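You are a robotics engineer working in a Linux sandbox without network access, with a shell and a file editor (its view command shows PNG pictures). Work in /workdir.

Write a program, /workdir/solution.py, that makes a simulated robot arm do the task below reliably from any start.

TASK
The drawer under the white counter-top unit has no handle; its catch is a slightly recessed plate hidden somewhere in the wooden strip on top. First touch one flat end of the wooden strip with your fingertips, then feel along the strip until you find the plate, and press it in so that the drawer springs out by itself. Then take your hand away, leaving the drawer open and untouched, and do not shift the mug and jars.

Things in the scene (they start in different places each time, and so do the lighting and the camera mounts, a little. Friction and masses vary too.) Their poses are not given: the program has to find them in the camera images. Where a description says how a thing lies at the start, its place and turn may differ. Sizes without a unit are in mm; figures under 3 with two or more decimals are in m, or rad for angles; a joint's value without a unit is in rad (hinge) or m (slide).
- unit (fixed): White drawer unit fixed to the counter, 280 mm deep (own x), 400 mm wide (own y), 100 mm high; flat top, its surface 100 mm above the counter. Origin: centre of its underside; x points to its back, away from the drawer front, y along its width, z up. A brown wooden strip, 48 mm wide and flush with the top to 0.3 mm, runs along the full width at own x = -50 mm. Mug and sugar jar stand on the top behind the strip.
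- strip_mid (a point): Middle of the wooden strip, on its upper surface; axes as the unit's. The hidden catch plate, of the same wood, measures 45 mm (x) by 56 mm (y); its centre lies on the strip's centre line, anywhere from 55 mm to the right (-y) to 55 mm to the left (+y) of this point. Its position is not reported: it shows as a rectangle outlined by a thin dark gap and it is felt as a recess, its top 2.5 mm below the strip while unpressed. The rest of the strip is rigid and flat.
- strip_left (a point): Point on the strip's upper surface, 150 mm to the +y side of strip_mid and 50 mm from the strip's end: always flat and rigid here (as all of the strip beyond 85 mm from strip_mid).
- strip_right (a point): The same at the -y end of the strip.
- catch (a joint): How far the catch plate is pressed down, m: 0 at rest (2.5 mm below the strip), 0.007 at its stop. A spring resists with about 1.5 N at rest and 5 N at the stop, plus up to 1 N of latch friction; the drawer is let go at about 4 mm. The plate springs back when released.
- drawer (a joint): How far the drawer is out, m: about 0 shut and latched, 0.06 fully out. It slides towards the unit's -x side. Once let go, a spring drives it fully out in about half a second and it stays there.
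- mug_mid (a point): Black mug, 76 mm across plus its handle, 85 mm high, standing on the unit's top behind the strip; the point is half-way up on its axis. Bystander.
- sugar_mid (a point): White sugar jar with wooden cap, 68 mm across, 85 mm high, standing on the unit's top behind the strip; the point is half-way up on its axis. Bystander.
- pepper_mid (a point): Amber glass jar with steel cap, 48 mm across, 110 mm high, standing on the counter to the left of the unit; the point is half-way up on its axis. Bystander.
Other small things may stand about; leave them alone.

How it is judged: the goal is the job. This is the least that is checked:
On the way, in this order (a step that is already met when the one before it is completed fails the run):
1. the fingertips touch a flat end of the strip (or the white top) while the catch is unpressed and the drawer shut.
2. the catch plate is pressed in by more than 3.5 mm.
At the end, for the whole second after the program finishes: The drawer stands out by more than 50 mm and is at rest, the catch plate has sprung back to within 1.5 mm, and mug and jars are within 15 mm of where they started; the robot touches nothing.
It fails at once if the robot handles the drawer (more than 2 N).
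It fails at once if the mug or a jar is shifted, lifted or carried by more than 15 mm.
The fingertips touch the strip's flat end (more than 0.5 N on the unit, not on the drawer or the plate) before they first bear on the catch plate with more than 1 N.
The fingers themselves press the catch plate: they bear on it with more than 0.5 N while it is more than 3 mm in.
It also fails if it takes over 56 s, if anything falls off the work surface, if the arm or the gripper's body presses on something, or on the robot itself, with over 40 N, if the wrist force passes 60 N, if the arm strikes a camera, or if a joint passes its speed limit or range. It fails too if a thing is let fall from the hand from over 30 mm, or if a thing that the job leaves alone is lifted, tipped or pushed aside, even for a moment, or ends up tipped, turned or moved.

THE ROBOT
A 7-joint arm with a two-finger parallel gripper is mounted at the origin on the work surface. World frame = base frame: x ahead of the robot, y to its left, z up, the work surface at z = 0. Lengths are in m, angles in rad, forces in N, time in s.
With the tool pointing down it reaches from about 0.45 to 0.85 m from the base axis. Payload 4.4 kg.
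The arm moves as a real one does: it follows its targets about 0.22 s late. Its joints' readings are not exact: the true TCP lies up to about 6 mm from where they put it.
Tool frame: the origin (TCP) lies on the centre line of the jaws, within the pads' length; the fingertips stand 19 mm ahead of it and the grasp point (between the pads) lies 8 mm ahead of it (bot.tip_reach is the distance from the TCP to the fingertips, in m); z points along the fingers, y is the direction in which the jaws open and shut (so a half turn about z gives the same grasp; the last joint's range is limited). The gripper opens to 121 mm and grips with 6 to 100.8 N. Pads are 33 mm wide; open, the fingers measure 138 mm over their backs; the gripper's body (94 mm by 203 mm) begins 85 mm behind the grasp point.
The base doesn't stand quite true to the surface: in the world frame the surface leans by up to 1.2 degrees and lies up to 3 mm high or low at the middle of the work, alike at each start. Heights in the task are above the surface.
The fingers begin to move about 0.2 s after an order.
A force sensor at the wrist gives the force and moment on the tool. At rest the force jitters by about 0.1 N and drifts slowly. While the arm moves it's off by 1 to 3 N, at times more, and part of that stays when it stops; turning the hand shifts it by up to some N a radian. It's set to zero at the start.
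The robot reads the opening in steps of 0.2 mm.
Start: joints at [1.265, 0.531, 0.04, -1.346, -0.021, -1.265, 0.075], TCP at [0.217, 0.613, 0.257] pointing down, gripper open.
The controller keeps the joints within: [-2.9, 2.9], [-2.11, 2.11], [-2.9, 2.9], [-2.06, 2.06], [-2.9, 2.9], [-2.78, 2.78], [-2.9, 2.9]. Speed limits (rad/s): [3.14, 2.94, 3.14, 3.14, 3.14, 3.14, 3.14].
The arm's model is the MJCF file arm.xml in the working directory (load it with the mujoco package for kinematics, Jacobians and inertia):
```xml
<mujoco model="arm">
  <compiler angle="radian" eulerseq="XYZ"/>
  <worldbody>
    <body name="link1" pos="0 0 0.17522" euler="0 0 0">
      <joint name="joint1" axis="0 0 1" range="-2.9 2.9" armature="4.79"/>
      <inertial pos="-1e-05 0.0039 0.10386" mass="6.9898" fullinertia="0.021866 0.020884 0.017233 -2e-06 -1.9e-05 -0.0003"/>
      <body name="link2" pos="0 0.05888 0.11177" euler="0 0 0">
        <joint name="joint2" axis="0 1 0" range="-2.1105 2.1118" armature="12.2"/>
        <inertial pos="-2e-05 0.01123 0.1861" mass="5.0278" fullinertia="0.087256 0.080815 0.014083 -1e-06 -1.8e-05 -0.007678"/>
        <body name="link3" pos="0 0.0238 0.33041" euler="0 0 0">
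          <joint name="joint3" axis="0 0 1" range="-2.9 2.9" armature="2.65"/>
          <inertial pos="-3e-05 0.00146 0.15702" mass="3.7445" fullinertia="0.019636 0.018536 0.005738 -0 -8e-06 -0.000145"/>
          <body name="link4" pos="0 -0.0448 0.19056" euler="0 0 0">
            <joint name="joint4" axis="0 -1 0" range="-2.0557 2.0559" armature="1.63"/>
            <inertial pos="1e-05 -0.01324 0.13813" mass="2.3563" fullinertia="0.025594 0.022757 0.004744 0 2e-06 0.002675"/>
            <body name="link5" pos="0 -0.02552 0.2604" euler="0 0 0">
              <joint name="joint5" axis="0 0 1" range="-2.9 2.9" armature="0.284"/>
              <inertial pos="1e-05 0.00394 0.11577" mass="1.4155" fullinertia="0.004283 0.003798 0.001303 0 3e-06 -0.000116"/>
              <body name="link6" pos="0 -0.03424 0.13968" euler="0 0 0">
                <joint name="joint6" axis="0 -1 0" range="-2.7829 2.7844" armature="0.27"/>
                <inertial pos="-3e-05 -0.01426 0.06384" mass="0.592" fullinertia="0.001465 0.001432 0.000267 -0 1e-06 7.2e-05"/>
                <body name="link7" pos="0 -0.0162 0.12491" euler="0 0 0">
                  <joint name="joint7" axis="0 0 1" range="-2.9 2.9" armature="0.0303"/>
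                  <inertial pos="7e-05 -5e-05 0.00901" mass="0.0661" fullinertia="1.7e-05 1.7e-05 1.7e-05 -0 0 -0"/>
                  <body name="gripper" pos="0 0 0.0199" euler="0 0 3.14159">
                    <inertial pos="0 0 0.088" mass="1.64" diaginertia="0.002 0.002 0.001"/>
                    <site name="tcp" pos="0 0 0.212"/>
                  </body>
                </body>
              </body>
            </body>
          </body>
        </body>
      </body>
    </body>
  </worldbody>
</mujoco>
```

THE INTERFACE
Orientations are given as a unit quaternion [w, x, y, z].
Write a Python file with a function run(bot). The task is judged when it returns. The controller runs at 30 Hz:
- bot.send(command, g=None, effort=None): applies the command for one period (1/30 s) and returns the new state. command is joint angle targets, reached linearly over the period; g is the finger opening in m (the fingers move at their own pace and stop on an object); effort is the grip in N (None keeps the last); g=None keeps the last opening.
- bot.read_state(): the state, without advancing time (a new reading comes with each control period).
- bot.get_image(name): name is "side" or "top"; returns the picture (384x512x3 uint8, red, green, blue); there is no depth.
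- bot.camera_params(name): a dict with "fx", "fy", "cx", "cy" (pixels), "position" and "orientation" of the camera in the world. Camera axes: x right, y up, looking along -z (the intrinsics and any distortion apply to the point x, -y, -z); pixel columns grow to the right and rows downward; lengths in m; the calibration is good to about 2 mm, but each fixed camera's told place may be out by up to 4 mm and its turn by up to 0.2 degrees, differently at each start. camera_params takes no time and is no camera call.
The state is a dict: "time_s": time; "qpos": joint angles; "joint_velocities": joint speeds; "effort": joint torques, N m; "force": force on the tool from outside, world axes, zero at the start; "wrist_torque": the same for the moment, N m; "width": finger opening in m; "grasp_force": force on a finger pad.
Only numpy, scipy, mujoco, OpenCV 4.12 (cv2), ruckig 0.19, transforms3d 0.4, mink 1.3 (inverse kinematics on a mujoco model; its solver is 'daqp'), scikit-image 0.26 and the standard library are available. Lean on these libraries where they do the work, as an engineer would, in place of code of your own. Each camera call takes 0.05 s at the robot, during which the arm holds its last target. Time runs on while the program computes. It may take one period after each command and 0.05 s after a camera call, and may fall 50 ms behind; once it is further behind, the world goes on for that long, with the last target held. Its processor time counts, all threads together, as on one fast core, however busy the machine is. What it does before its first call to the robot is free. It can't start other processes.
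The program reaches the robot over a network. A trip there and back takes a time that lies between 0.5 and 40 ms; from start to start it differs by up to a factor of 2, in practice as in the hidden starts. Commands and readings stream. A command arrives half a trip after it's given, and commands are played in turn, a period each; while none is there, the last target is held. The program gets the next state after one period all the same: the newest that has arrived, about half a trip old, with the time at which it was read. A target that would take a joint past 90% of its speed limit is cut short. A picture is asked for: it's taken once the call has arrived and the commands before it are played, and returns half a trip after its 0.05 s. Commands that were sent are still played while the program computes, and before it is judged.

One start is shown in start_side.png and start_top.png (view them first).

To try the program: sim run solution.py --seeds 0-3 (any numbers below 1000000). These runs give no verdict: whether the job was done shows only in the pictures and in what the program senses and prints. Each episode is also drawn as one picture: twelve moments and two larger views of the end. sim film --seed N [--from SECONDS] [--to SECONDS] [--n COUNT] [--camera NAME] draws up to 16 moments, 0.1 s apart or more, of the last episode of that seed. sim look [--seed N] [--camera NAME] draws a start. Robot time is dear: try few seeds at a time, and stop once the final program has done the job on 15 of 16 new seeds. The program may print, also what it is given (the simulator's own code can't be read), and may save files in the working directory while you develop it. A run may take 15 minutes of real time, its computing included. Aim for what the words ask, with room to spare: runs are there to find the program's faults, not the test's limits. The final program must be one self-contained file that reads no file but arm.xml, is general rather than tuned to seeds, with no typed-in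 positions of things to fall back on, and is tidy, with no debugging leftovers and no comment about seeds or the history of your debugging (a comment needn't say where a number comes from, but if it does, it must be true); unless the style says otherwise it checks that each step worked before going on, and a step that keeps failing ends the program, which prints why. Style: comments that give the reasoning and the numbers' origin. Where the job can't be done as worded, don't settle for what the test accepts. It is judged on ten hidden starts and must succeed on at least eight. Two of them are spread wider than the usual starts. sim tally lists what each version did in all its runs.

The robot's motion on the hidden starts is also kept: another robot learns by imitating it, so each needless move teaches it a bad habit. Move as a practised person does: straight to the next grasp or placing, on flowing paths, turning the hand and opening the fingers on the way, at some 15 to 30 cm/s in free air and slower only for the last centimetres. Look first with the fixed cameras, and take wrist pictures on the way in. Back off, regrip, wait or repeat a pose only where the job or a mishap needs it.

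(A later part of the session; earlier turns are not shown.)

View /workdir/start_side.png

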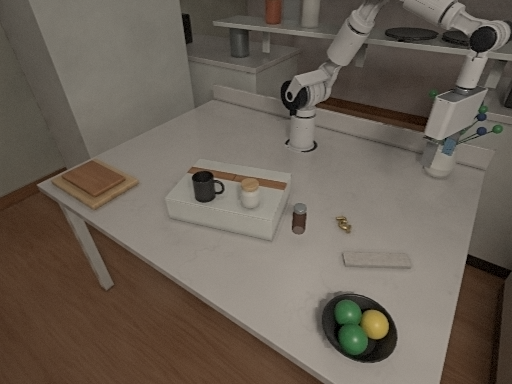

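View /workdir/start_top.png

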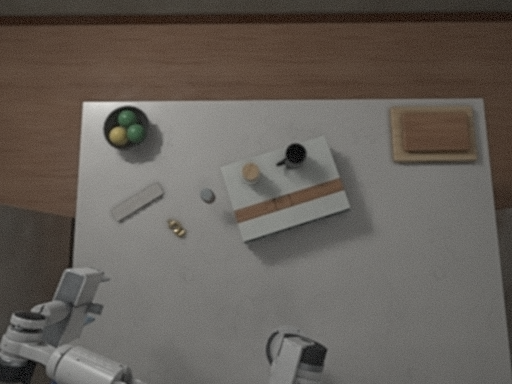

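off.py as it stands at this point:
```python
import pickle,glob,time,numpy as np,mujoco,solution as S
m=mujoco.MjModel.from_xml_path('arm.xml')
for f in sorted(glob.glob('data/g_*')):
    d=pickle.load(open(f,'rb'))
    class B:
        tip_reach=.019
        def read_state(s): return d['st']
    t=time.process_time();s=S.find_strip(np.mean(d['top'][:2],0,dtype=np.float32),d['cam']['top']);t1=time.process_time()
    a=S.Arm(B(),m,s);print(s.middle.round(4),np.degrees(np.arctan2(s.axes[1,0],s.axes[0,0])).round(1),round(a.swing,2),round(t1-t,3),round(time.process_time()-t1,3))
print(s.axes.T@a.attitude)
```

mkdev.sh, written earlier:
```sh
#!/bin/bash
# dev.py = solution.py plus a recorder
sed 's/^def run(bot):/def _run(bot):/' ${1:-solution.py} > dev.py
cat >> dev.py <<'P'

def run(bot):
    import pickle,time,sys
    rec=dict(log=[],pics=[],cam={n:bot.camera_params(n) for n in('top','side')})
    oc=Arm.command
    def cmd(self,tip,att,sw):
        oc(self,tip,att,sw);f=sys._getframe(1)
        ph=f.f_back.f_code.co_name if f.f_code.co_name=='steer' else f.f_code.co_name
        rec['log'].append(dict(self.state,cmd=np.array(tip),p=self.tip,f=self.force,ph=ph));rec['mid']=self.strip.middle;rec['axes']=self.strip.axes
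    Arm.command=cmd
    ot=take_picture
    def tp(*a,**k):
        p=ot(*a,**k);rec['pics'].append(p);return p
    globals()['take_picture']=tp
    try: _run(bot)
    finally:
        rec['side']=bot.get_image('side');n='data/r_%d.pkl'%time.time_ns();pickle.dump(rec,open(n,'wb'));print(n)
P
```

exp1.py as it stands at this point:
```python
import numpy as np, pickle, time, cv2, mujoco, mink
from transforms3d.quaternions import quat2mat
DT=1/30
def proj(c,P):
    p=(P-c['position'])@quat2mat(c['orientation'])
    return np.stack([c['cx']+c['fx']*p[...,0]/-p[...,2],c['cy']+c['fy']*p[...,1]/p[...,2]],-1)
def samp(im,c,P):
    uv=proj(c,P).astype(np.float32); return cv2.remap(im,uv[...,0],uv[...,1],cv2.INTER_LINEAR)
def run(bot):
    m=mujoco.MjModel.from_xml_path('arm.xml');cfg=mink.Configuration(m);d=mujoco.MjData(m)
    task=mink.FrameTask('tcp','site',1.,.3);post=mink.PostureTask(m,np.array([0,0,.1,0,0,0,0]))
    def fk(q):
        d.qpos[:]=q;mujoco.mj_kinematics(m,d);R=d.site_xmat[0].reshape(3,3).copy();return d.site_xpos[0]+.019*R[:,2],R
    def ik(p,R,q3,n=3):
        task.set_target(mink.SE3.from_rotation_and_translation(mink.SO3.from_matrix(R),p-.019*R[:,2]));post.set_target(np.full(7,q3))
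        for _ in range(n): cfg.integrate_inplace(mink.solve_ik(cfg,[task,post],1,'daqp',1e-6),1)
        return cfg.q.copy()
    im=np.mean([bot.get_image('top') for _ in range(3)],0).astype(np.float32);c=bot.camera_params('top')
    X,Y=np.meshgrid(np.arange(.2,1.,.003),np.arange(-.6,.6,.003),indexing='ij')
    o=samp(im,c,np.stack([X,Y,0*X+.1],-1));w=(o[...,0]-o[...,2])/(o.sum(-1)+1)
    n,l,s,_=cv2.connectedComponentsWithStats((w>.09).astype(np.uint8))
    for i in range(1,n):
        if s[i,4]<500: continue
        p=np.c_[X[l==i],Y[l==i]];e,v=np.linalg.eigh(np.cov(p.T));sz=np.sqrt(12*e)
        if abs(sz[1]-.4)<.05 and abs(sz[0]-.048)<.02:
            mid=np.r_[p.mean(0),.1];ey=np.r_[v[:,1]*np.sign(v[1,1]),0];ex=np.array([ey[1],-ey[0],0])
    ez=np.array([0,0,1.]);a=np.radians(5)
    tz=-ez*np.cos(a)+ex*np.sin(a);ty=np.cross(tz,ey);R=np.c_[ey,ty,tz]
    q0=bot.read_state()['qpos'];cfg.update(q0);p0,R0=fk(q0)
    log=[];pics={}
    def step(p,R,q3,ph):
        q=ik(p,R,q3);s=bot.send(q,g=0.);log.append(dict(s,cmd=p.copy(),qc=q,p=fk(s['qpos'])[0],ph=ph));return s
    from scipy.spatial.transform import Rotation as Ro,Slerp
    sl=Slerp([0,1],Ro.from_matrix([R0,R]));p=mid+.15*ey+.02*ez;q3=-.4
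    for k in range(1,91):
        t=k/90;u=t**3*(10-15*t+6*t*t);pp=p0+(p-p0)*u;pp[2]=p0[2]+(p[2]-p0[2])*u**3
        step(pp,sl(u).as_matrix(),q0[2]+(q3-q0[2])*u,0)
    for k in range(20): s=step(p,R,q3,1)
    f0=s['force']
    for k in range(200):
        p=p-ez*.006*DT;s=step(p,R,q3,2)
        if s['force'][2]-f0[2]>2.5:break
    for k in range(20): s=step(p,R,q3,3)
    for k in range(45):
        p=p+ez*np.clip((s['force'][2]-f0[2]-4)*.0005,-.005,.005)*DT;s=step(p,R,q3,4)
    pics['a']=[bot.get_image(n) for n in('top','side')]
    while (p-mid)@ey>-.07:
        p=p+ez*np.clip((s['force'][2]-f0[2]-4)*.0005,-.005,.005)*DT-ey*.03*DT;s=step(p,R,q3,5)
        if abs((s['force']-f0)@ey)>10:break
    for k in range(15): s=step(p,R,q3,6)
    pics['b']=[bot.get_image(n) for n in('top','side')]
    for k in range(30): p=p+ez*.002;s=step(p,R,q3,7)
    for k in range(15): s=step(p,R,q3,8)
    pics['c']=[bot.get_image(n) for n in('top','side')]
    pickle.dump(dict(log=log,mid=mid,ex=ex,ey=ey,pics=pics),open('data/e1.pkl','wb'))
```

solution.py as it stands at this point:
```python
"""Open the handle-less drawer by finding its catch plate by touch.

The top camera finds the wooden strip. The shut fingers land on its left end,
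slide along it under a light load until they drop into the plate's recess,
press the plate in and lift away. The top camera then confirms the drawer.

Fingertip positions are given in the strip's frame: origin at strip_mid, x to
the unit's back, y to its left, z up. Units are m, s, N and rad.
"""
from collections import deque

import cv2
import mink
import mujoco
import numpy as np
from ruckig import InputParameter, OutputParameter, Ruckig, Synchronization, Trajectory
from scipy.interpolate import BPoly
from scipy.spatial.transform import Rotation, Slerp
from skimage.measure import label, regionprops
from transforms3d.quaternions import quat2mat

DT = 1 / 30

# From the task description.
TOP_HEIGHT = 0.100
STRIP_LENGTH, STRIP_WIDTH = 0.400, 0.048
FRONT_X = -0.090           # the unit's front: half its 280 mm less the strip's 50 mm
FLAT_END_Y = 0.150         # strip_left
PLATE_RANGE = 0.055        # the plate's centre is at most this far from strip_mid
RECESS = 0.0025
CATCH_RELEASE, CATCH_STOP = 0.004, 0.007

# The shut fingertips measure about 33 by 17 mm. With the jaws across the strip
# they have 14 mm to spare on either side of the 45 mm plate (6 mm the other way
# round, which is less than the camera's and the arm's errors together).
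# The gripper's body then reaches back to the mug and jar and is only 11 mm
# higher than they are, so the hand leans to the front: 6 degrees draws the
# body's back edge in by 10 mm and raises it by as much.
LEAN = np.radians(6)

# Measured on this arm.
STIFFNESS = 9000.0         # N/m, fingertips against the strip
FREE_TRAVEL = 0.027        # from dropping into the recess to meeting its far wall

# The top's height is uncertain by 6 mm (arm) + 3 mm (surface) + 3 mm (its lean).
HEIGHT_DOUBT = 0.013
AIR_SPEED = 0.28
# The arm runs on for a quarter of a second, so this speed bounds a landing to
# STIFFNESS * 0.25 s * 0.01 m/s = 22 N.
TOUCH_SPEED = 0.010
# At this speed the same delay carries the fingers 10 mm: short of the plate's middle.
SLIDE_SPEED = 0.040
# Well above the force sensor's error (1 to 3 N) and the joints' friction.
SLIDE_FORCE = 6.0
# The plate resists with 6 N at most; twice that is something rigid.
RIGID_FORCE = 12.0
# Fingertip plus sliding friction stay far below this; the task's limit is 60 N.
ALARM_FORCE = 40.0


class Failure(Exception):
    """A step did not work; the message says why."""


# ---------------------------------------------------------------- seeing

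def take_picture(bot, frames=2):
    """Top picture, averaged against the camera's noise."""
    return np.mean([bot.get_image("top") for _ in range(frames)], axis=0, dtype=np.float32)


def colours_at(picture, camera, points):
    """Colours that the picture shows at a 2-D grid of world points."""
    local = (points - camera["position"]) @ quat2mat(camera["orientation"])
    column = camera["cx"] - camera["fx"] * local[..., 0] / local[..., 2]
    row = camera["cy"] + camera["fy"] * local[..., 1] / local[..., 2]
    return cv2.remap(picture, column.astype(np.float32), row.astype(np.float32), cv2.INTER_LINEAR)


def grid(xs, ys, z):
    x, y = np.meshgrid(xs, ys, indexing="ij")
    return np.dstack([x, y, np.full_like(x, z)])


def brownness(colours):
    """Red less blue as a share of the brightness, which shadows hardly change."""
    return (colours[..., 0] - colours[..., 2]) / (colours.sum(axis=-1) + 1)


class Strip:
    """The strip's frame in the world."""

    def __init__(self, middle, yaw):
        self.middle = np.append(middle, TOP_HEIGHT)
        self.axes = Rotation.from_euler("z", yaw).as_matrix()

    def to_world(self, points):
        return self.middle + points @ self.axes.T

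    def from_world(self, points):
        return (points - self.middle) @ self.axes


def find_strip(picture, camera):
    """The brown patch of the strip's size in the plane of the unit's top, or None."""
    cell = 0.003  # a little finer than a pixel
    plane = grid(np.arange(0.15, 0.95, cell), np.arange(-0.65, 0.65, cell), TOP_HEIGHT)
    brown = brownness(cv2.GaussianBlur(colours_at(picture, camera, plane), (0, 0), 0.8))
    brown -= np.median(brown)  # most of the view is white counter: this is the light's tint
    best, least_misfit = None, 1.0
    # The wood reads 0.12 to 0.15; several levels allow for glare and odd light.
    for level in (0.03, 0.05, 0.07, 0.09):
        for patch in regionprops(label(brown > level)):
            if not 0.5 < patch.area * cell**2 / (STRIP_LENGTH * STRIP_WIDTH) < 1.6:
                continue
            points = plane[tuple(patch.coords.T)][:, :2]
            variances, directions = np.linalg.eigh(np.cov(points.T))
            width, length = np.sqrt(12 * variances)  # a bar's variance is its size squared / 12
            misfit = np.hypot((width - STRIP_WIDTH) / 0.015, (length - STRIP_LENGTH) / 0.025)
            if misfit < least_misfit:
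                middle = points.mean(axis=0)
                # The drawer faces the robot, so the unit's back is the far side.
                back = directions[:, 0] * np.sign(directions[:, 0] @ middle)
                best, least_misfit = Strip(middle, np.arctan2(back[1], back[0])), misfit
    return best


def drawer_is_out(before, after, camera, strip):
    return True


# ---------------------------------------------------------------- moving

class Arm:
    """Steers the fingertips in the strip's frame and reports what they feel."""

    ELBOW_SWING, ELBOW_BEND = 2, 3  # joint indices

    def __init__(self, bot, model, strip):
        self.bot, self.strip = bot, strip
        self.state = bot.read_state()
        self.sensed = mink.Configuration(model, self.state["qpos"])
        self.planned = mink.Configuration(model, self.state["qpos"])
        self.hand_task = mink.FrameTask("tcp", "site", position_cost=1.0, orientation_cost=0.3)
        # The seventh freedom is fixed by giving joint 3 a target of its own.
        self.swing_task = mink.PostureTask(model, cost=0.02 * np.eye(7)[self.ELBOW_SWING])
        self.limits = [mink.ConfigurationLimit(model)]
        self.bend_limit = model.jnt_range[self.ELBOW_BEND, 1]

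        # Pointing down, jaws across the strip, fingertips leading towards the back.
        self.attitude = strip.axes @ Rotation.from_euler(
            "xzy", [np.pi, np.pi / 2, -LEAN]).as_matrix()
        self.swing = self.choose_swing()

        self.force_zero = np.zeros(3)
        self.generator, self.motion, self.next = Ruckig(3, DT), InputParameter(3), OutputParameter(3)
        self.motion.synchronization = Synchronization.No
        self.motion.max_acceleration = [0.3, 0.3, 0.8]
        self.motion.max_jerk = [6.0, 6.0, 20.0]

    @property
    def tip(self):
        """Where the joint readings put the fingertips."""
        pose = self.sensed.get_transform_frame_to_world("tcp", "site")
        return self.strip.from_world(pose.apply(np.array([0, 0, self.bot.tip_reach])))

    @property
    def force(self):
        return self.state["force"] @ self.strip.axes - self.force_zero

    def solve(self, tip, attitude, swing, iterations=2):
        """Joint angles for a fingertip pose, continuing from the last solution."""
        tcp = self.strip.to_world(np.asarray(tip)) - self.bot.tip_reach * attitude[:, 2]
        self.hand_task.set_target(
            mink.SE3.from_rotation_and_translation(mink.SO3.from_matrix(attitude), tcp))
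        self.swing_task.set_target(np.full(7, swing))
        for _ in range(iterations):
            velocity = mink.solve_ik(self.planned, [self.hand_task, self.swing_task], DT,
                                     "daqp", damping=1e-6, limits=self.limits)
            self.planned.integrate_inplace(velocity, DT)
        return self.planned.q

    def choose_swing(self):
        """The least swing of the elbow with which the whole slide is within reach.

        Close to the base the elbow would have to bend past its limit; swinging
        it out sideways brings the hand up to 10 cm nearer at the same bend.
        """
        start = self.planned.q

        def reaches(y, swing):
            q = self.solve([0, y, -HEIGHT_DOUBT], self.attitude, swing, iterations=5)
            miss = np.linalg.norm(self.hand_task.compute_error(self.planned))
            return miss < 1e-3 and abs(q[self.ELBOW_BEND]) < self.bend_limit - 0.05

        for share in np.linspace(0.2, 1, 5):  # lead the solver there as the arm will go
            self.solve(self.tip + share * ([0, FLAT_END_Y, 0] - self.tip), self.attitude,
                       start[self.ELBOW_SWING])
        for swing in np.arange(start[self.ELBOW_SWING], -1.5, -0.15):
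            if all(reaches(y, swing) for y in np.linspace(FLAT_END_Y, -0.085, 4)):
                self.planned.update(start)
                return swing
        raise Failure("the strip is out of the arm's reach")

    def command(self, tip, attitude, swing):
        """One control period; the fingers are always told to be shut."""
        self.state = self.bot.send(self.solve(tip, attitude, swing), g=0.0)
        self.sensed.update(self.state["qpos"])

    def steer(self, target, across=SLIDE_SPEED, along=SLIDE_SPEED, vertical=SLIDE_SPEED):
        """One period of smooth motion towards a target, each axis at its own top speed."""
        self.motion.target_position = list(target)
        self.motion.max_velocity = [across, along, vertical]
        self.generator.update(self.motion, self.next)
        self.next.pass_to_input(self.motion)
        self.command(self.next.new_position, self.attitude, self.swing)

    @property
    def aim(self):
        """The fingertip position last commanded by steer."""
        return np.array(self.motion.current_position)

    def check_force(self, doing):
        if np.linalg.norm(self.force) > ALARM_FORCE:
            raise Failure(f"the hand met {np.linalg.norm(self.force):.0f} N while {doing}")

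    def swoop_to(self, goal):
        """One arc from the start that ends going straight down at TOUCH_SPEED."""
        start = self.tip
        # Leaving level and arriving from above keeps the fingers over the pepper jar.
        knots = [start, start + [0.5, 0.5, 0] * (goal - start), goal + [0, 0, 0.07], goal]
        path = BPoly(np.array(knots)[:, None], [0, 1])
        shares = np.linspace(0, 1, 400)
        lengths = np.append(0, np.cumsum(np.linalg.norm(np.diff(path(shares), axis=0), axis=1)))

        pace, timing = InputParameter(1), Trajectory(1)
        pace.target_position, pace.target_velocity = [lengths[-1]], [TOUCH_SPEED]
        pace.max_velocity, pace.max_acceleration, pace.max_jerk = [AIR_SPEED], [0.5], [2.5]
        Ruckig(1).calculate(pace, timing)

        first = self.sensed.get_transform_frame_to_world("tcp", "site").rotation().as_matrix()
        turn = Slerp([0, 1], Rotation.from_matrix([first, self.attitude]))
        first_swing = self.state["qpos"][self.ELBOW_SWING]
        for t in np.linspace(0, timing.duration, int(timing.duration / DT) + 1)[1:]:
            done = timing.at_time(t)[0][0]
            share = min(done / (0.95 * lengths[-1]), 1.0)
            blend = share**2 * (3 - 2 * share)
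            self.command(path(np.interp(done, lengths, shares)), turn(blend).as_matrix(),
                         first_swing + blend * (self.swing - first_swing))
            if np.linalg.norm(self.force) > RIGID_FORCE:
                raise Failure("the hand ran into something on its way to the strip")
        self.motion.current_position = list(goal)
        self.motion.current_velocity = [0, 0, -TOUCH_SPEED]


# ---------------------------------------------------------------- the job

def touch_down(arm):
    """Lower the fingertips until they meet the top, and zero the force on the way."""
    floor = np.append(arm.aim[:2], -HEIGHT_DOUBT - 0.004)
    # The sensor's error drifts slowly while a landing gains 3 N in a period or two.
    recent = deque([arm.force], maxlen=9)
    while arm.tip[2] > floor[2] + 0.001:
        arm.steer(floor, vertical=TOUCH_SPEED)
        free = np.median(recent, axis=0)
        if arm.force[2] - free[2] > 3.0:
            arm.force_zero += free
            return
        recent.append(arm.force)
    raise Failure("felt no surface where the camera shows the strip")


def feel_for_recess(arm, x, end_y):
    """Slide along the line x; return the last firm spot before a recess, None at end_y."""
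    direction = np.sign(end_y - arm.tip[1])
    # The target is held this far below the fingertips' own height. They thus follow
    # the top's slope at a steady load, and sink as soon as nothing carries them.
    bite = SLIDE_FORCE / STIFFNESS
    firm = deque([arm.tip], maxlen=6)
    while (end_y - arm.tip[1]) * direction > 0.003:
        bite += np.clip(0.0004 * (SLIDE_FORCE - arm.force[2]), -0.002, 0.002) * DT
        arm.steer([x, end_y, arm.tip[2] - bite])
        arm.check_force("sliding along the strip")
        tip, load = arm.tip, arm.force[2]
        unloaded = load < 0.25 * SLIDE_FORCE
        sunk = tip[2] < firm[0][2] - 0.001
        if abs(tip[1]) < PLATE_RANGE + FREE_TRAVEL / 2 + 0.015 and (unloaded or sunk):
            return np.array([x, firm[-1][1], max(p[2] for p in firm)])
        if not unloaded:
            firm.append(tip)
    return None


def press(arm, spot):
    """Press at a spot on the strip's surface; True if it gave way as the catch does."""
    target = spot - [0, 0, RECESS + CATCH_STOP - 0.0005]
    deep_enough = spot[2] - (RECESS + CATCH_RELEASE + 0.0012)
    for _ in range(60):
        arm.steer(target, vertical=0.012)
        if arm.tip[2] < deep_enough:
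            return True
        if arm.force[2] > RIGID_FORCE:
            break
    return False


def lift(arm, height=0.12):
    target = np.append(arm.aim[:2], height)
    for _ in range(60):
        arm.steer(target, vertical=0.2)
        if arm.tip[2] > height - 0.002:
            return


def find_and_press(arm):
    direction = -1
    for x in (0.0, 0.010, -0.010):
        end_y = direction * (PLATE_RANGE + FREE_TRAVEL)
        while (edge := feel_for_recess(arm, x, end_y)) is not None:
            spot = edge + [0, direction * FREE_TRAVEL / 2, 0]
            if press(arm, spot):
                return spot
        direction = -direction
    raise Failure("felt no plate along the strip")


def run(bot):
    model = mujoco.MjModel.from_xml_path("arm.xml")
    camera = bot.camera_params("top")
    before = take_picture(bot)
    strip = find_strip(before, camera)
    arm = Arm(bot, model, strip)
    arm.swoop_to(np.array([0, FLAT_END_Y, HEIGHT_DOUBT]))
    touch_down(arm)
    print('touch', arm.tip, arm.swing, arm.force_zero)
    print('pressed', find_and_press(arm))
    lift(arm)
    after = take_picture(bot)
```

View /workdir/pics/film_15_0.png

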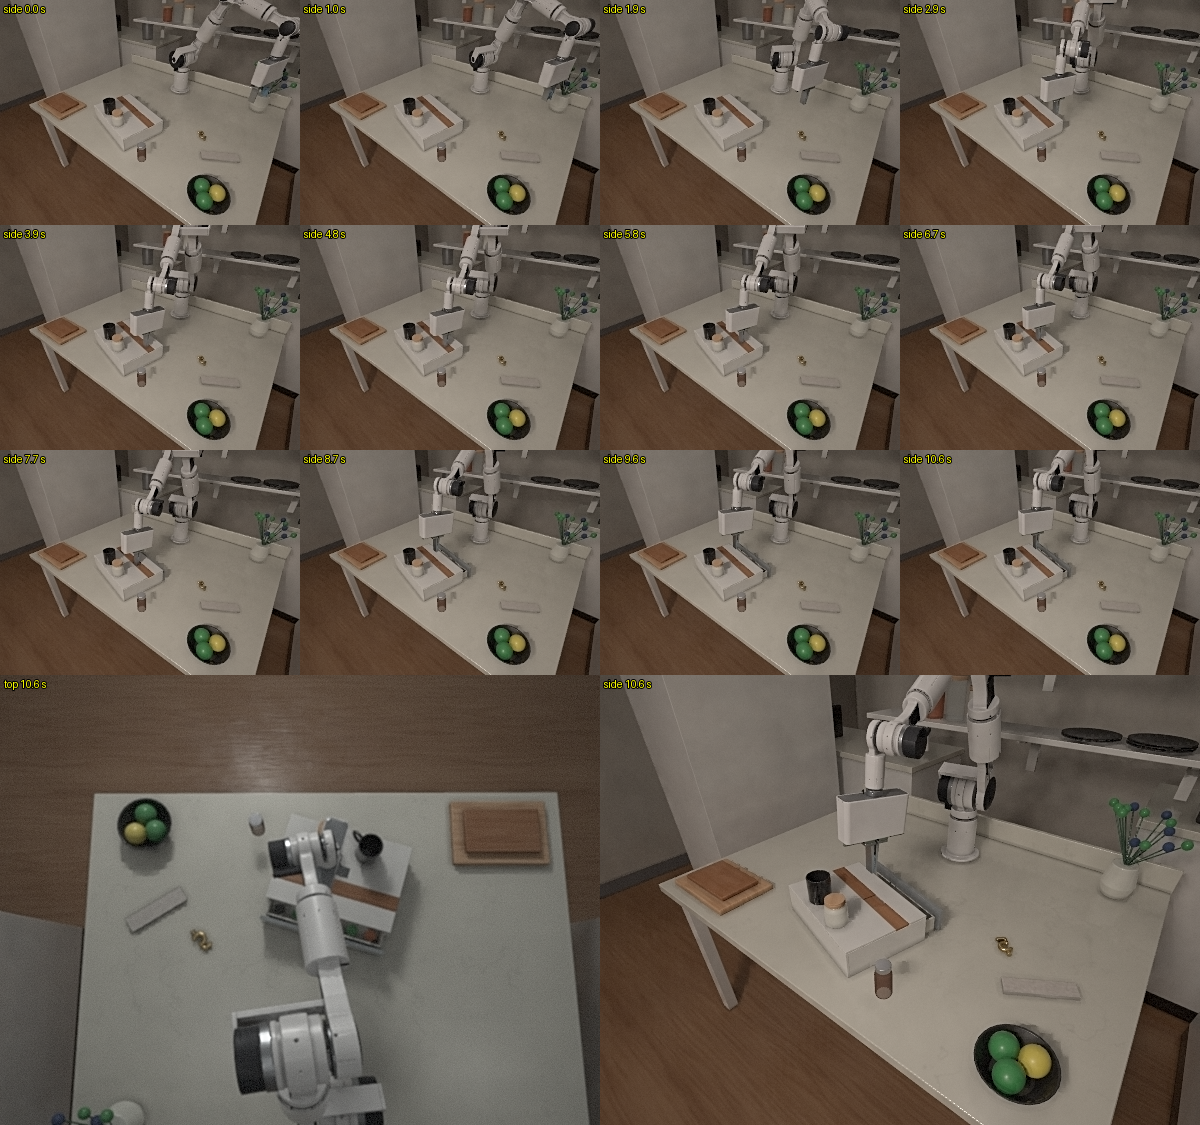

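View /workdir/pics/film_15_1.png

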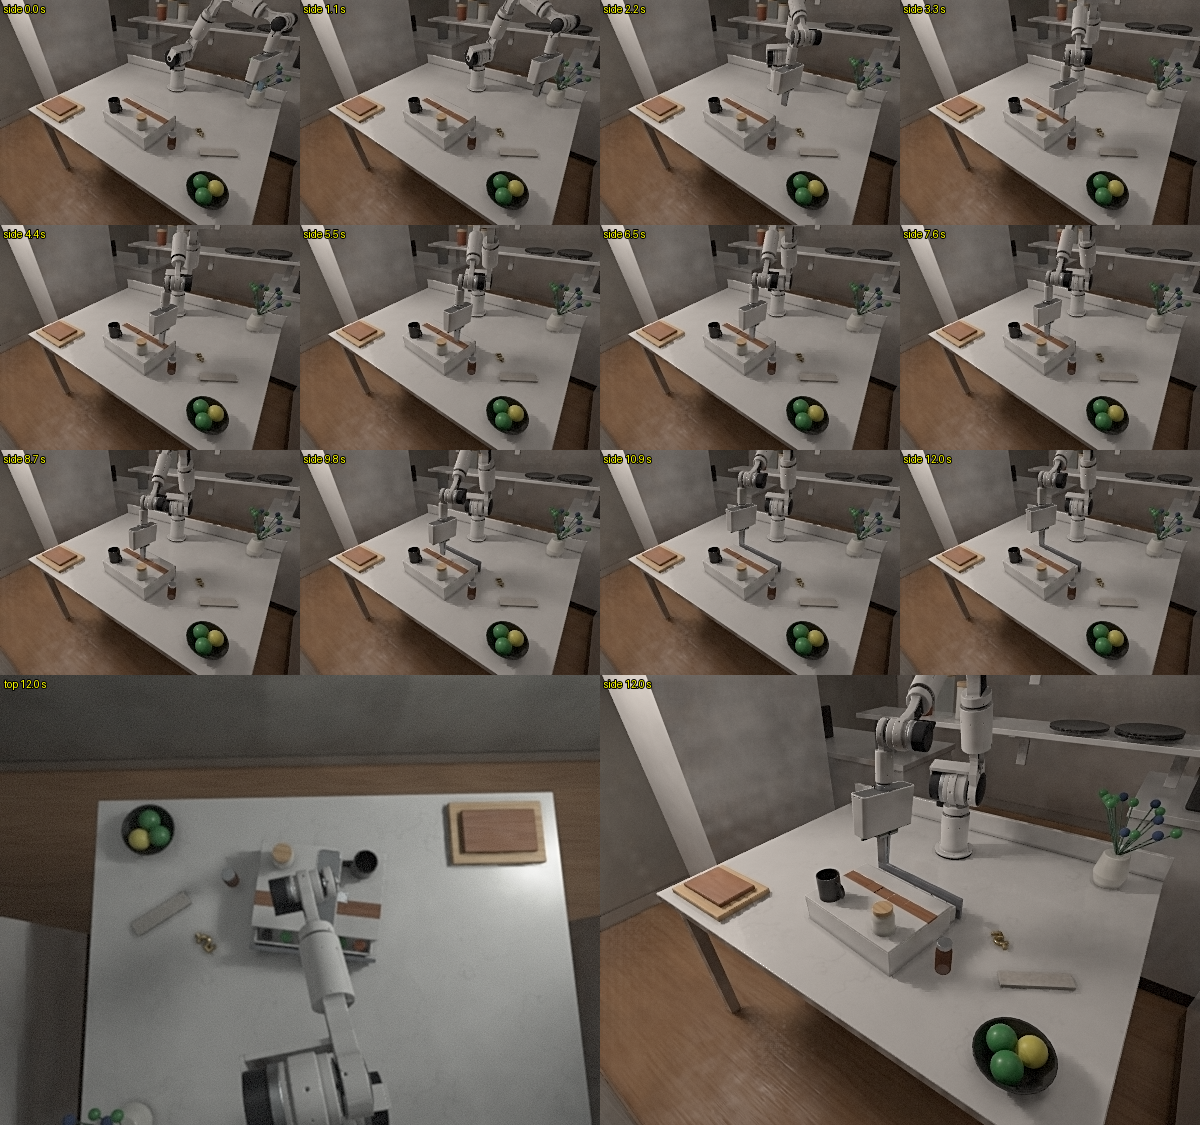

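```bash
cd /workdir; cat > dr.py <<'E'
import pickle,glob,sys,numpy as np,cv2,solution as S
rows=[]
for f in sorted(glob.glob('data/r_*'))[-int(sys.argv[1]):]:
    d=pickle.load(open(f,'rb'));s=S.Strip(d['mid'][:2],np.arctan2(d['axes'][1,0],d['axes'][0,0]))
    P=s.to_world(S.grid(np.arange(.05,-.2,-.001),np.arange(.23,-.23,-.001),-.01))
    rows.append(np.hstack([S.colours_at(p,d['cam']['top'],P) for p in (d['pics'][0],d['pics'][-1])]+[S.colours_at(d['side'].astype(np.float32),d['cam']['side'],P)]))
cv2.imwrite('/tmp/a.png',np.clip(np.vstack(rows)*1.5,0,255).astype(np.uint8)[...,::-1])
E
python dr.py 2
```

View /tmp/a.png

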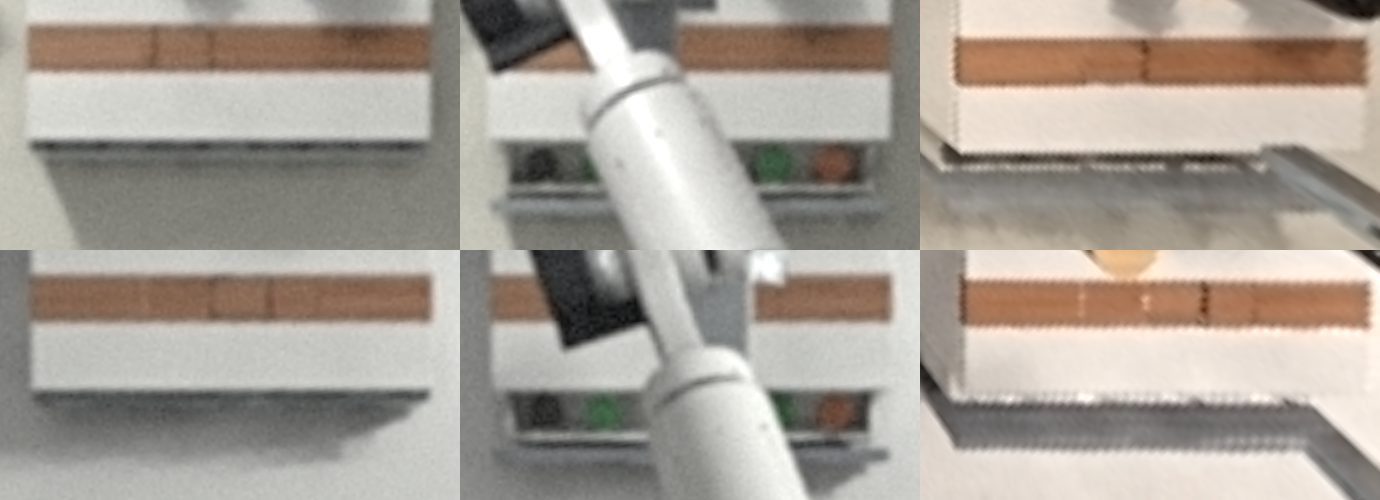

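```bash
cd /workdir; python - <<'E'
s=open('solution.py').read()
a=s.index('def find_strip');b=s.index('# ---------------------------------------------------------------- moving')
s=s[:a]+'''def find_strip(picture, camera):
    """The strip's frame, or None if the picture shows no such thing."""
    brown = brownness(cv2.GaussianBlur(picture, (0, 0), 0.7))

    # Coarse: slide a bar of the strip's size over the plane of the unit's top, at every
    # turn that faces the robot. It must be browner than both of its flanks, which rules
    # out the floor and the cutting board even where they adjoin the strip in the picture.
    cell = 0.005
    cells = grid(np.arange(0.1, 1.0, cell), np.arange(-0.9, 0.9, cell), 0.0)
    bar = (round(STRIP_LENGTH / cell) + 1, round(STRIP_WIDTH / cell) - 1)  # odd, so centred
    flank = round(STRIP_WIDTH / cell) + 1
    best, strip = 0.03, None  # the wood is 0.1 or more browner than the white top
    for yaw in np.radians(np.arange(-60, 61, 3)):
        points = Strip([0, 0], yaw).to_world(cells)
        mean = cv2.blur(sample(brown, camera, points), bar)
        contrast = mean[flank:-flank] - np.maximum(mean[:-2 * flank], mean[2 * flank:])
        row, column = np.unravel_index(contrast.argmax(), contrast.shape)
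        if contrast[row, column] > best:
            best, strip = contrast[row, column], Strip(points[row + flank, column, :2], yaw)
    if strip is None:
        return None

    # Fine: a line through the middles of the cross-sections. The place along the
    # strip need not be refined, as the plate is found by touch.
    xs, ys = np.linspace(-0.045, 0.045, 61), np.linspace(-0.17, 0.17, 35)
    for _ in range(2):
        sections = sample(brown, camera, strip.to_world(grid(xs, ys, 0.0)))
        wood = np.maximum(sections - (sections.max(axis=0) + sections.min(axis=0)) / 2, 0)
        wood = np.minimum(wood, wood.max(axis=0) / 2) + 1e-9  # so that the grain has no say
        slope, shift = siegelslopes(xs @ wood / wood.sum(axis=0), ys)
        strip = Strip(strip.to_world(np.array([shift, 0, 0]))[:2], strip.yaw - np.arctan(slope))
    return strip


def rim_contrast(picture, camera, strip):
    """How strongly the white rim of the drawer's front shows where it is when fully out.

    Seen from above it is a thin bright line 47 mm ahead of the unit, beside the dark
    inside of the drawer. The forearm hides part of it, so the better end counts.
    """
    light = np.log(picture.mean(axis=-1) + 1)
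    xs = FRONT_X - np.arange(0.025, 0.0665, 0.001)
    contrasts = []
    for side in (1, -1):
        band = sample(light, camera, strip.to_world(grid(xs, side * np.linspace(0.08, 0.17, 30), -0.01)))
        ridge = band[7:-7] - np.maximum(band[:-14], band[14:])
        contrasts.append(np.median(ridge, axis=1).max())
    return max(contrasts)


'''+s[b:]
s=s.replace('''def colours_at(picture, camera, points):
    """Colours that the picture shows at a 2-D grid of world points."""''','''def sample(picture, camera, points):
    """What the picture shows at a 2-D grid of world points."""''')
s=s.replace("from skimage.measure import label, regionprops\n","from scipy.stats import siegelslopes\n")
s=s.replace("        self.middle = np.append(middle, TOP_HEIGHT)\n","        self.middle, self.yaw = np.append(middle, TOP_HEIGHT), yaw\n")
open('solution.py','w').write(s)
E
sed -i 's/colours_at/sample/g' dr.py
python off.py; cat > rim.py <<'E'
import pickle,glob,numpy as np,solution as S
for f in sorted(glob.glob('data/g_*')):
    d=pickle.load(open(f,'rb'));p=np.mean(d['top'][:2],0,dtype=np.float32);s=S.find_strip(p,d['cam']['top']);print('%.3f'%S.rim_contrast(p,d['cam']['top'],s),end=' ')
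print()
for f in sorted(glob.glob('data/r_*')):
    d=pickle.load(open(f,'rb'));s=S.find_strip(d['pics'][0],d['cam']['top']);print(f,['%.3f'%S.rim_contrast(p,d['cam']['top'],s) for p in d['pics']])
d=pickle.load(open(sorted(glob.glob('data/r_*'))[0],'rb'));s=S.find_strip(d['pics'][0],d['cam']['top'])
e=pickle.load(open('data/e1.pkl','rb'));print('shut, arm over it',[S.rim_contrast(e['pics'][k][0].astype(np.float32),d['cam']['top'],s) for k in 'abc'])
E
python rim.py
```

```text
[0.5452 0.0554 0.1   ] -7.8 0.04 0.051 0.003
[0.4988 0.0146 0.1   ] 16.4 -0.41 0.051 0.004
[ 0.6228 -0.0975  0.1   ] 4.2 0.04 0.05 0.003
[ 0.6025 -0.017   0.1   ] -16.7 0.04 0.049 0.003
[ 0.4439 -0.0233  0.1   ] -16.7 -1.01 0.049 0.007
[0.4927 0.097  0.1   ] 17.2 -0.26 0.048 0.004
[0.5616 0.0138 0.1   ] 4.5 0.04 0.048 0.003
[0.4943 0.0023 0.1   ] -11.9 -0.41 0.051 0.005
[ 0.5287 -0.0381  0.1   ] -15.5 -0.11 0.048 0.004
[ 0.4887 -0.0947  0.1   ] 9.5 -0.56 0.048 0.004
[ 0.4656 -0.0041  0.1   ] -17.0 -0.71 0.049 0.007
[ 0.5209 -0.034   0.1   ] -12.6 -0.11 0.048 0.004
[[ 1.72992061e-16  9.94521895e-01  1.04528463e-01]
 [ 1.00000000e+00 -1.62274609e-16 -6.80919055e-20]
 [ 2.08166817e-17  1.04528463e-01 -9.94521895e-01]]
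-0.021 0.000 0.008 -0.005 -0.002 -0.034 -0.002 0.001 0.005 -0.002 0.002 0.003 
data/r_1799224171426132421.pkl ['-0.005', '0.461']
data/r_1799224171758318501.pkl ['-0.021', '0.505']
shut, arm over it [np.float32(0.004001379), np.float32(0.006995678), np.float32(-0.0040462017)]
```

```bash
cd /workdir; python - <<'E'
s=open('solution.py').read()
def rep(a,b):
    global s
    assert s.count(a)==1,a
    s=s.replace(a,b)
a=s.index('# ---------------------------------------------------------------- the job')
s=s[:a]+'''# ---------------------------------------------------------------- the job

def touch_down(arm):
    """Lower the fingertips until they meet the top, and zero the force on the way."""
    floor = np.append(arm.aim[:2], -HEIGHT_DOUBT - 0.004)
    # The sensor's error drifts slowly, while a landing gains 2.5 N in a period or two.
    recent = deque([arm.force], maxlen=9)
    for _ in range(round(6 / DT)):  # the way down to the floor takes about 4 s
        arm.steer(floor, vertical=TOUCH_SPEED)
        free = np.median(recent, axis=0)
        if arm.force[2] - free[2] > 2.5:
            arm.force_zero += free
            return
        recent.append(arm.force)
    raise Failure("felt no surface where the camera shows the strip")


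def feel_for_recess(arm, x, direction):
    """Slide along the line x. Return the spot where the strip fell away, or None.

    None means that the fingertips passed all of the plate's range without a drop.
    """
    # The fingertips drop in half of FREE_TRAVEL before the plate's centre; 15 mm more
    # either way cover the errors of camera and arm.
    first_y = -direction * (PLATE_RANGE + FREE_TRAVEL / 2 + 0.015)
    last_y = direction * (PLATE_RANGE + 0.015)
    # The target is held this far below the fingertips' own height. They thus follow
    # the top's slope at a steady load, and sink as soon as nothing carries them.
    bite = SLIDE_FORCE / STIFFNESS
    firm = deque(maxlen=6)  # the last few spots that carried the load
    for _ in range(round(10 / DT)):  # the longest slide takes 7 s
        # A slow trim for the joints' friction; any faster and the delay would make it hunt.
        bite += np.clip(0.0004 * (SLIDE_FORCE - arm.force[2]), -0.001, 0.001) * DT
        arm.steer([x, last_y, arm.tip[2] - bite])
        tip = arm.tip
        if np.linalg.norm(arm.force) > ALARM_FORCE:
            raise Failure("the fingers jammed while sliding along the strip")
        # The load vanishes at once; the loss of height is a slower, second sign.
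        unloaded = arm.force[2] < 0.25 * SLIDE_FORCE
        if firm and (tip[1] - first_y) * direction > 0 and (unloaded or tip[2] < firm[0][2] - 0.001):
            return np.array([x, firm[-1][1], max(spot[2] for spot in firm)])
        if not unloaded:
            firm.append(tip)
        if (last_y - tip[1]) * direction < 0.002:
            return None
    raise Failure("the fingers did not get along the strip")


def press(arm, spot):
    """Press at a spot on the strip's surface; True if it gave way as the catch does."""
    # The arm yields 0.5 mm to the spring, so this ends 1 mm short of the plate's stop.
    target = spot - [0, 0, RECESS + CATCH_STOP - 0.0005]
    deep_enough = spot[2] - (RECESS + CATCH_RELEASE + 0.001)
    for _ in range(round(2.5 / DT)):
        arm.steer(target, vertical=PRESS_SPEED)
        if arm.tip[2] < deep_enough:
            return True
        if arm.force[2] > RIGID_FORCE:
            break
    return False


def find_and_press_plate(arm):
    """Feel along the strip and press the plate; return the spot above it."""
    x, direction = 0.0, -1
    # With the hand leaning, the front finger is the lower one and does the feeling.
    for _ in range(5):
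        edge = feel_for_recess(arm, x, direction)
        if edge is None:
            # Most likely it ran in front of the plate: come back on a line further back.
            x, direction = (SIDESTEP if x <= 0 else -SIDESTEP), -direction
            continue
        spot = edge + [0, direction * FREE_TRAVEL / 2, 0]
        if press(arm, spot):
            return spot
        if arm.tip[2] < spot[2] - 0.0005:
            # It is in the recess, but the back finger stands on the rim.
            x = spot[0] = x - SIDESTEP
            arm.move_to_height(spot[2] + 0.002)
            arm.move_to(spot + [0, 0, 0.002])
            if press(arm, spot):
                return spot
    raise Failure("found nothing along the strip that gives way like the catch plate")


def look_for_strip(bot, camera):
    for _ in range(3):
        strip = find_strip(take_picture(bot), camera)
        if strip is not None:
            return strip
    raise Failure("the top camera does not show the wooden strip")


def open_drawer(bot, camera, arm):
    arm.swoop_to(np.array([0, FLAT_END_Y, HEIGHT_DOUBT]))
    touch_down(arm)
    spot = find_and_press_plate(arm)
    for second_try in (False, True):
        if second_try:
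            arm.move_to_height(spot[2] + 0.003)
            press(arm, spot - [0, 0, 0.0015])  # this time right to the stop
        # Lifting takes longer than the half second that the drawer needs.
        arm.move_to_height(CLEAR_HEIGHT)
        # The rim measures about 0.5 with the drawer out and about 0 with it shut.
        if rim_contrast(take_picture(bot), camera, arm.strip) > 0.12:
            return
    raise Failure("the plate was pressed twice, but the camera does not show the drawer out")


def run(bot):
    model = mujoco.MjModel.from_xml_path("arm.xml")
    camera = bot.camera_params("top")
    arm = None
    try:
        arm = Arm(bot, model, look_for_strip(bot, camera))
        open_drawer(bot, camera, arm)
        print("Done: the drawer is out and the hand is clear.")
    except Failure as reason:
        print(f"Stopped: {reason}.")
        if arm is not None and arm.aim[2] < CLEAR_HEIGHT:
            arm.move_to_height(CLEAR_HEIGHT)
'''
rep('''# The arm runs on for a quarter of a second, so this speed bounds a landing to
# STIFFNESS * 0.25 s * 0.01 m/s = 22 N.
TOUCH_SPEED = 0.010
# At this speed the same delay carries the fingers 10 mm: short of the plate's middle.
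SLIDE_SPEED = 0.040
''','''# The arm runs on for a quarter of a second after it is told to stop, so a landing
# peaks near STIFFNESS * 0.25 s * TOUCH_SPEED = 16 N.
TOUCH_SPEED = 0.007
# At this speed the same delay and the braking carry the fingers about half of
# FREE_TRAVEL past the edge, so they come to rest over the plate's middle.
SLIDE_SPEED = 0.035
PRESS_SPEED = 0.012
''')
rep('''# Fingertip plus sliding friction stay far below this; the task's limit is 60 N.
ALARM_FORCE = 40.0
''','''# Above any landing, and well under the wrist's limit of 60 N.
ALARM_FORCE = 40.0
# After a miss: less than the 14 mm to spare, so that no line over the plate is skipped.
SIDESTEP = 0.010
# At the end the fingertips are higher than the mug and jar (85 mm).
CLEAR_HEIGHT = 0.11
''')
rep('''    def check_force(self, doing):
        if np.linalg.norm(self.force) > ALARM_FORCE:
            raise Failure(f"the hand met {np.linalg.norm(self.force):.0f} N while {doing}")
''','''    def move_to(self, target):
        """Move through free air and return when the fingertips have arrived."""
        for _ in range(round(3 / DT)):
            self.steer(target, vertical=0.2)
            if np.linalg.norm(self.tip - target) < 0.002:
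                return

    def move_to_height(self, z):
        self.move_to(np.append(self.aim[:2], z))
''')
rep('''    def steer(self, target, across=SLIDE_SPEED, along=SLIDE_SPEED, vertical=SLIDE_SPEED):
        """One period of smooth motion towards a target, each axis at its own top speed."""
        self.motion.target_position = list(target)
        self.motion.max_velocity = [across, along, vertical]''','''    def steer(self, target, vertical=SLIDE_SPEED):
        """One period of smooth motion towards a target, with a top speed for up and down."""
        self.motion.target_position = list(target)
        self.motion.max_velocity = [SLIDE_SPEED, SLIDE_SPEED, vertical]''')
rep('''        """The fingertip position last commanded by steer."""''','''        """The fingertip position last commanded."""''')
rep('''        self.motion.synchronization = Synchronization.No
''','''        self.motion.current_position = list(self.tip)
        self.motion.synchronization = Synchronization.No  # the height must react on its own
''')
rep("[6.0, 6.0, 20.0]","[6.0, 6.0, 40.0]")
rep("mink.ConfigurationLimit(model)","mink.ConfigurationLimit(model, min_distance_from_limits=0.02)")
rep("np.linspace(FLAT_END_Y, -0.085, 4)","np.linspace(FLAT_END_Y, -PLATE_RANGE - 0.015, 4)")
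# keep the last commanded pose in one place, so a stop during the swoop lifts from there
rep('''        self.attitude = strip.axes @ Rotation.from_euler(
            "xzy", [np.pi, np.pi / 2, -LEAN]).as_matrix()
        self.swing = self.choose_swing()
''','''        self.work_attitude = strip.axes @ Rotation.from_euler(
            "xzy", [np.pi, np.pi / 2, -LEAN]).as_matrix()
        self.work_swing = self.choose_swing()
        self.attitude = self.sensed.get_transform_frame_to_world("tcp", "site").rotation().as_matrix()
        self.swing = self.state["qpos"][self.ELBOW_SWING]
''')
rep("-HEIGHT_DOUBT], self.attitude, swing","-HEIGHT_DOUBT], self.work_attitude, swing")
rep("- self.tip), self.attitude,","- self.tip), self.work_attitude,")
rep('''    def command(self, tip, attitude, swing):
        """One control period; the fingers are always told to be shut."""
        self.state = self.bot.send(self.solve(tip, attitude, swing), g=0.0)''','''    def command(self):
        """Send the current aim for one period; the fingers are always told to be shut."""
        self.state = self.bot.send(self.solve(self.aim, self.attitude, self.swing), g=0.0)''')
rep("self.command(self.next.new_position, self.attitude, self.swing)","self.command()")
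rep('''        first = self.sensed.get_transform_frame_to_world("tcp", "site").rotation().as_matrix()
        turn = Slerp([0, 1], Rotation.from_matrix([first, self.attitude]))
        first_swing = self.state["qpos"][self.ELBOW_SWING]
''','''        turn = Slerp([0, 1], Rotation.from_matrix([self.attitude, self.work_attitude]))
        first_swing = self.swing
''')
rep('''            share = min(done / (0.95 * lengths[-1]), 1.0)
''','''            share = min(done / (0.95 * lengths[-1]), 1.0)  # the turn ends before the landing
''')
rep('''            self.command(path(np.interp(done, lengths, shares)), turn(blend).as_matrix(),
                         first_swing + blend * (self.swing - first_swing))
''','''            self.attitude = turn(blend).as_matrix()
            self.swing = first_swing + blend * (self.work_swing - first_swing)
            self.motion.current_position = list(path(np.interp(done, lengths, shares)))
            self.command()
''')
rep("        self.motion.current_position = list(goal)\n","")
open('solution.py','w').write(s)
s=open('mkdev.sh').read()
rep("def cmd(self,tip,att,sw):\n        oc(self,tip,att,sw);","def cmd(self):\n        oc(self);tip=self.aim;")
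rep(";print(n)",";print(n);summ(rec)")
rep("def run(bot):\n    import","""def summ(rec):
    L=rec['log'];import itertools
    print('mid',rec['mid'].round(3),'yaw %.0f'%np.degrees(np.arctan2(rec['axes'][1,0],rec['axes'][0,0])),'q3 %.2f q4min %.2f'%(L[-1]['qpos'][2],min(s['qpos'][3] for s in L)),'rim',[round(float(rim_contrast(p,rec['cam']['top'],Strip(rec['mid'][:2],np.arctan2(rec['axes'][1,0],rec['axes'][0,0])))),2) for p in rec['pics']])
    for ph,g in itertools.groupby(L,lambda s:s['ph']):
        g=list(g);f=np.array([s['f'] for s in g]);z=np.array([s['p'][2] for s in g])
        ex=' steady fz %.1f..%.1f'%(f[20:-4,2].min(),f[20:-4,2].max()) if ph.startswith('feel') and len(g)>26 else ''
        print('%-8s t=%.2f end'%(ph[:8],g[-1]['time_s']),(g[-1]['p']*1e3).round(1),'zmin %.1f'%(z.min()*1e3),'|f|max',abs(f).max(0).round(1),ex)

def run(bot):
    import""")
open('mkdev.sh','w').write(s)
E
./mkdev.sh
cat > reach2.py <<'E'
import pickle,glob,numpy as np,mujoco,solution as S
m=mujoco.MjModel.from_xml_path('arm.xml');st=pickle.load(open(glob.glob('data/g_*')[0],'rb'))['st']
class B:
    tip_reach=.019
    def __init__(s): s.q=[st['qpos']]
    def read_state(s): return st
    def send(s,q,g): s.q.append(q.copy());return dict(st,qpos=q)
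for yaw in(-35,0,35):
  print('yaw',yaw)
  for x in (.36,.38,.40,.42,.45,.5,.6,.7,.75,.8):
    o=[]
    for y in(-.2,-.1,0,.1,.2):
        b=B()
        try:
            a=S.Arm(b,m,S.Strip([x,y],np.radians(yaw)));e=[0];oc=a.command
            def c(): oc();e.append(np.linalg.norm(a.tip-a.aim))
            a.command=c
            a.swoop_to(np.array([0,.15,.013]));a.move_to([0,.15,0]);[a.move_to([0,-.07,0]) for _ in range(3)];a.move_to_height(.11)
            q=np.array(b.q);o.append('%5.2f e%4.1f v%.1f q7%5.2f'%(a.work_swing,max(e)*1e3,abs(np.diff(q,axis=0)).max()*30,q[-1,6]))
        except S.Failure: o.append(' '*10+'--'+' '*12)
    print(x,' | '.join(o))
E
python reach2.py
```

```text
yaw -35
0.36           --             |           --             |           --             |           --             |           --            
0.38 -1.01 e 0.0 v1.2 q7-1.95 |           --             |           --             |           --             |           --            
0.4 -0.86 e 0.0 v1.0 q7-1.83 |           --             |           --             |           --             |           --            
0.42 -0.71 e 0.0 v0.9 q7-1.73 | -1.46 e 0.0 v1.3 q7-2.14 |           --             |           --             | -1.16 e 0.0 v1.2 q7-0.95
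0.45 -0.41 e 0.0 v0.7 q7-1.56 | -0.86 e 0.0 v0.9 q7-1.53 | -1.31 e 0.0 v1.1 q7-1.68 | -1.16 e 0.0 v1.0 q7-1.23 | -0.86 e 0.0 v0.9 q7-0.76
0.5  0.04 e 0.0 v0.6 q7-1.35 | -0.41 e 0.0 v0.6 q7-1.30 | -0.56 e 0.0 v0.6 q7-1.11 | -0.56 e 0.0 v0.5 q7-0.87 | -0.41 e 0.0 v0.5 q7-0.60
0.6  0.04 e 0.0 v0.5 q7-1.28 |  0.04 e 0.0 v0.5 q7-1.09 |  0.04 e 0.0 v0.5 q7-0.90 |  0.04 e 0.0 v0.5 q7-0.70 |  0.04 e 0.0 v0.5 q7-0.52
0.7  0.04 e 0.0 v0.5 q7-1.23 |  0.04 e 0.0 v0.5 q7-1.07 |  0.04 e 0.0 v0.4 q7-0.90 |  0.04 e 0.0 v0.4 q7-0.74 |  0.04 e 0.0 v0.5 q7-0.59
0.75  0.04 e 0.0 v0.6 q7-1.21 |  0.04 e 0.0 v0.6 q7-1.06 |  0.04 e 0.0 v0.6 q7-0.91 |  0.04 e 0.0 v0.6 q7-0.76 |  0.04 e 0.0 v0.8 q7-0.62
0.8  0.04 e 0.0 v0.8 q7-1.20 |  0.04 e 0.0 v0.8 q7-1.06 |  0.04 e 0.0 v0.8 q7-0.92 |  0.04 e 0.0 v1.0 q7-0.78 |           --            
yaw 0
0.36           --             |           --             |           --             |           --             |           --            
0.38           --             |           --             |           --             |           --             |           --            
0.4           --             |           --             |           --             |           --             | -1.16 e 0.0 v1.8 q7-1.69
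0.42           --             | -1.16 e 0.0 v1.6 q7-2.54 | -1.16 e 0.0 v1.5 q7-2.25 | -1.16 e 0.0 v1.6 q7-1.97 | -0.86 e 0.0 v1.4 q7-1.47
0.45 -0.71 e 0.0 v1.3 q7-2.44 | -0.71 e 0.0 v1.2 q7-2.20 | -0.71 e 0.0 v1.1 q7-1.92 | -0.71 e 0.0 v1.1 q7-1.66 | -0.56 e 0.0 v1.1 q7-1.35
0.5 -0.26 e 0.0 v0.9 q7-2.17 | -0.26 e 0.0 v0.9 q7-1.97 | -0.26 e 0.0 v0.8 q7-1.74 | -0.26 e 0.0 v0.8 q7-1.50 | -0.11 e 0.0 v0.8 q7-1.23
0.6  0.04 e 0.0 v0.7 q7-1.96 |  0.04 e 0.0 v0.7 q7-1.79 |  0.04 e 0.0 v0.7 q7-1.61 |  0.04 e 0.0 v0.7 q7-1.42 |  0.04 e 0.0 v0.7 q7-1.24
0.7  0.04 e 0.0 v0.7 q7-1.90 |  0.04 e 0.0 v0.7 q7-1.75 |  0.04 e 0.0 v0.6 q7-1.60 |  0.04 e 0.0 v0.6 q7-1.44 |  0.04 e 0.0 v0.6 q7-1.29
0.75  0.04 e 0.0 v0.7 q7-1.87 |  0.04 e 0.0 v0.6 q7-1.74 |  0.04 e 0.0 v0.6 q7-1.60 |  0.04 e 0.0 v0.6 q7-1.45 |  0.04 e 0.0 v0.6 q7-1.31
0.8  0.04 e 0.0 v0.6 q7-1.85 |  0.04 e 0.0 v0.6 q7-1.73 |  0.04 e 0.0 v0.6 q7-1.60 |  0.04 e 0.0 v0.6 q7-1.46 |  0.04 e 0.0 v0.6 q7-1.33
yaw 35
0.36           --             |           --             |           --             |           --             |           --            
0.38           --             |           --             |           --             |           --             | -1.01 e 0.0 v2.3 q7-2.28
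0.4           --             |           --             |           --             |           --             | -0.86 e 0.0 v2.1 q7-2.20
0.42           --             |           --             |           --             |           --             | -0.71 e 0.0 v1.9 q7-2.14
0.45           --             |           --             |           --             | -1.01 e 0.0 v1.9 q7-2.61 | -0.41 e 0.0 v1.7 q7-2.02
0.5           --             |           --             |           --             | -0.56 e 0.0 v1.6 q7-2.35 |  0.04 e 0.0 v1.5 q7-1.88
0.6  0.04 e 0.0 v1.2 q7-2.57 |  0.04 e 0.0 v1.2 q7-2.43 |  0.04 e 0.0 v1.2 q7-2.26 |  0.04 e 0.0 v1.3 q7-2.09 |  0.04 e 0.0 v1.4 q7-1.92
0.7  0.04 e 0.0 v1.1 q7-2.51 |  0.04 e 0.0 v1.1 q7-2.38 |  0.04 e 0.0 v1.2 q7-2.24 |  0.04 e 0.0 v1.2 q7-2.10 |  0.04 e 0.0 v1.2 q7-1.95
0.75  0.04 e 0.0 v1.1 q7-2.48 |  0.04 e 0.0 v1.1 q7-2.36 |  0.04 e 0.0 v1.1 q7-2.23 |  0.04 e 0.0 v1.1 q7-2.10 |  0.04 e 0.0 v1.2 q7-1.97
0.8  0.04 e 0.0 v1.0 q7-2.45 |  0.04 e 0.0 v1.1 q7-2.34 |  0.04 e 0.0 v1.1 q7-2.22 |  0.04 e 0.0 v1.1 q7-2.10 |  0.04 e 0.0 v1.1 q7-1.98
```

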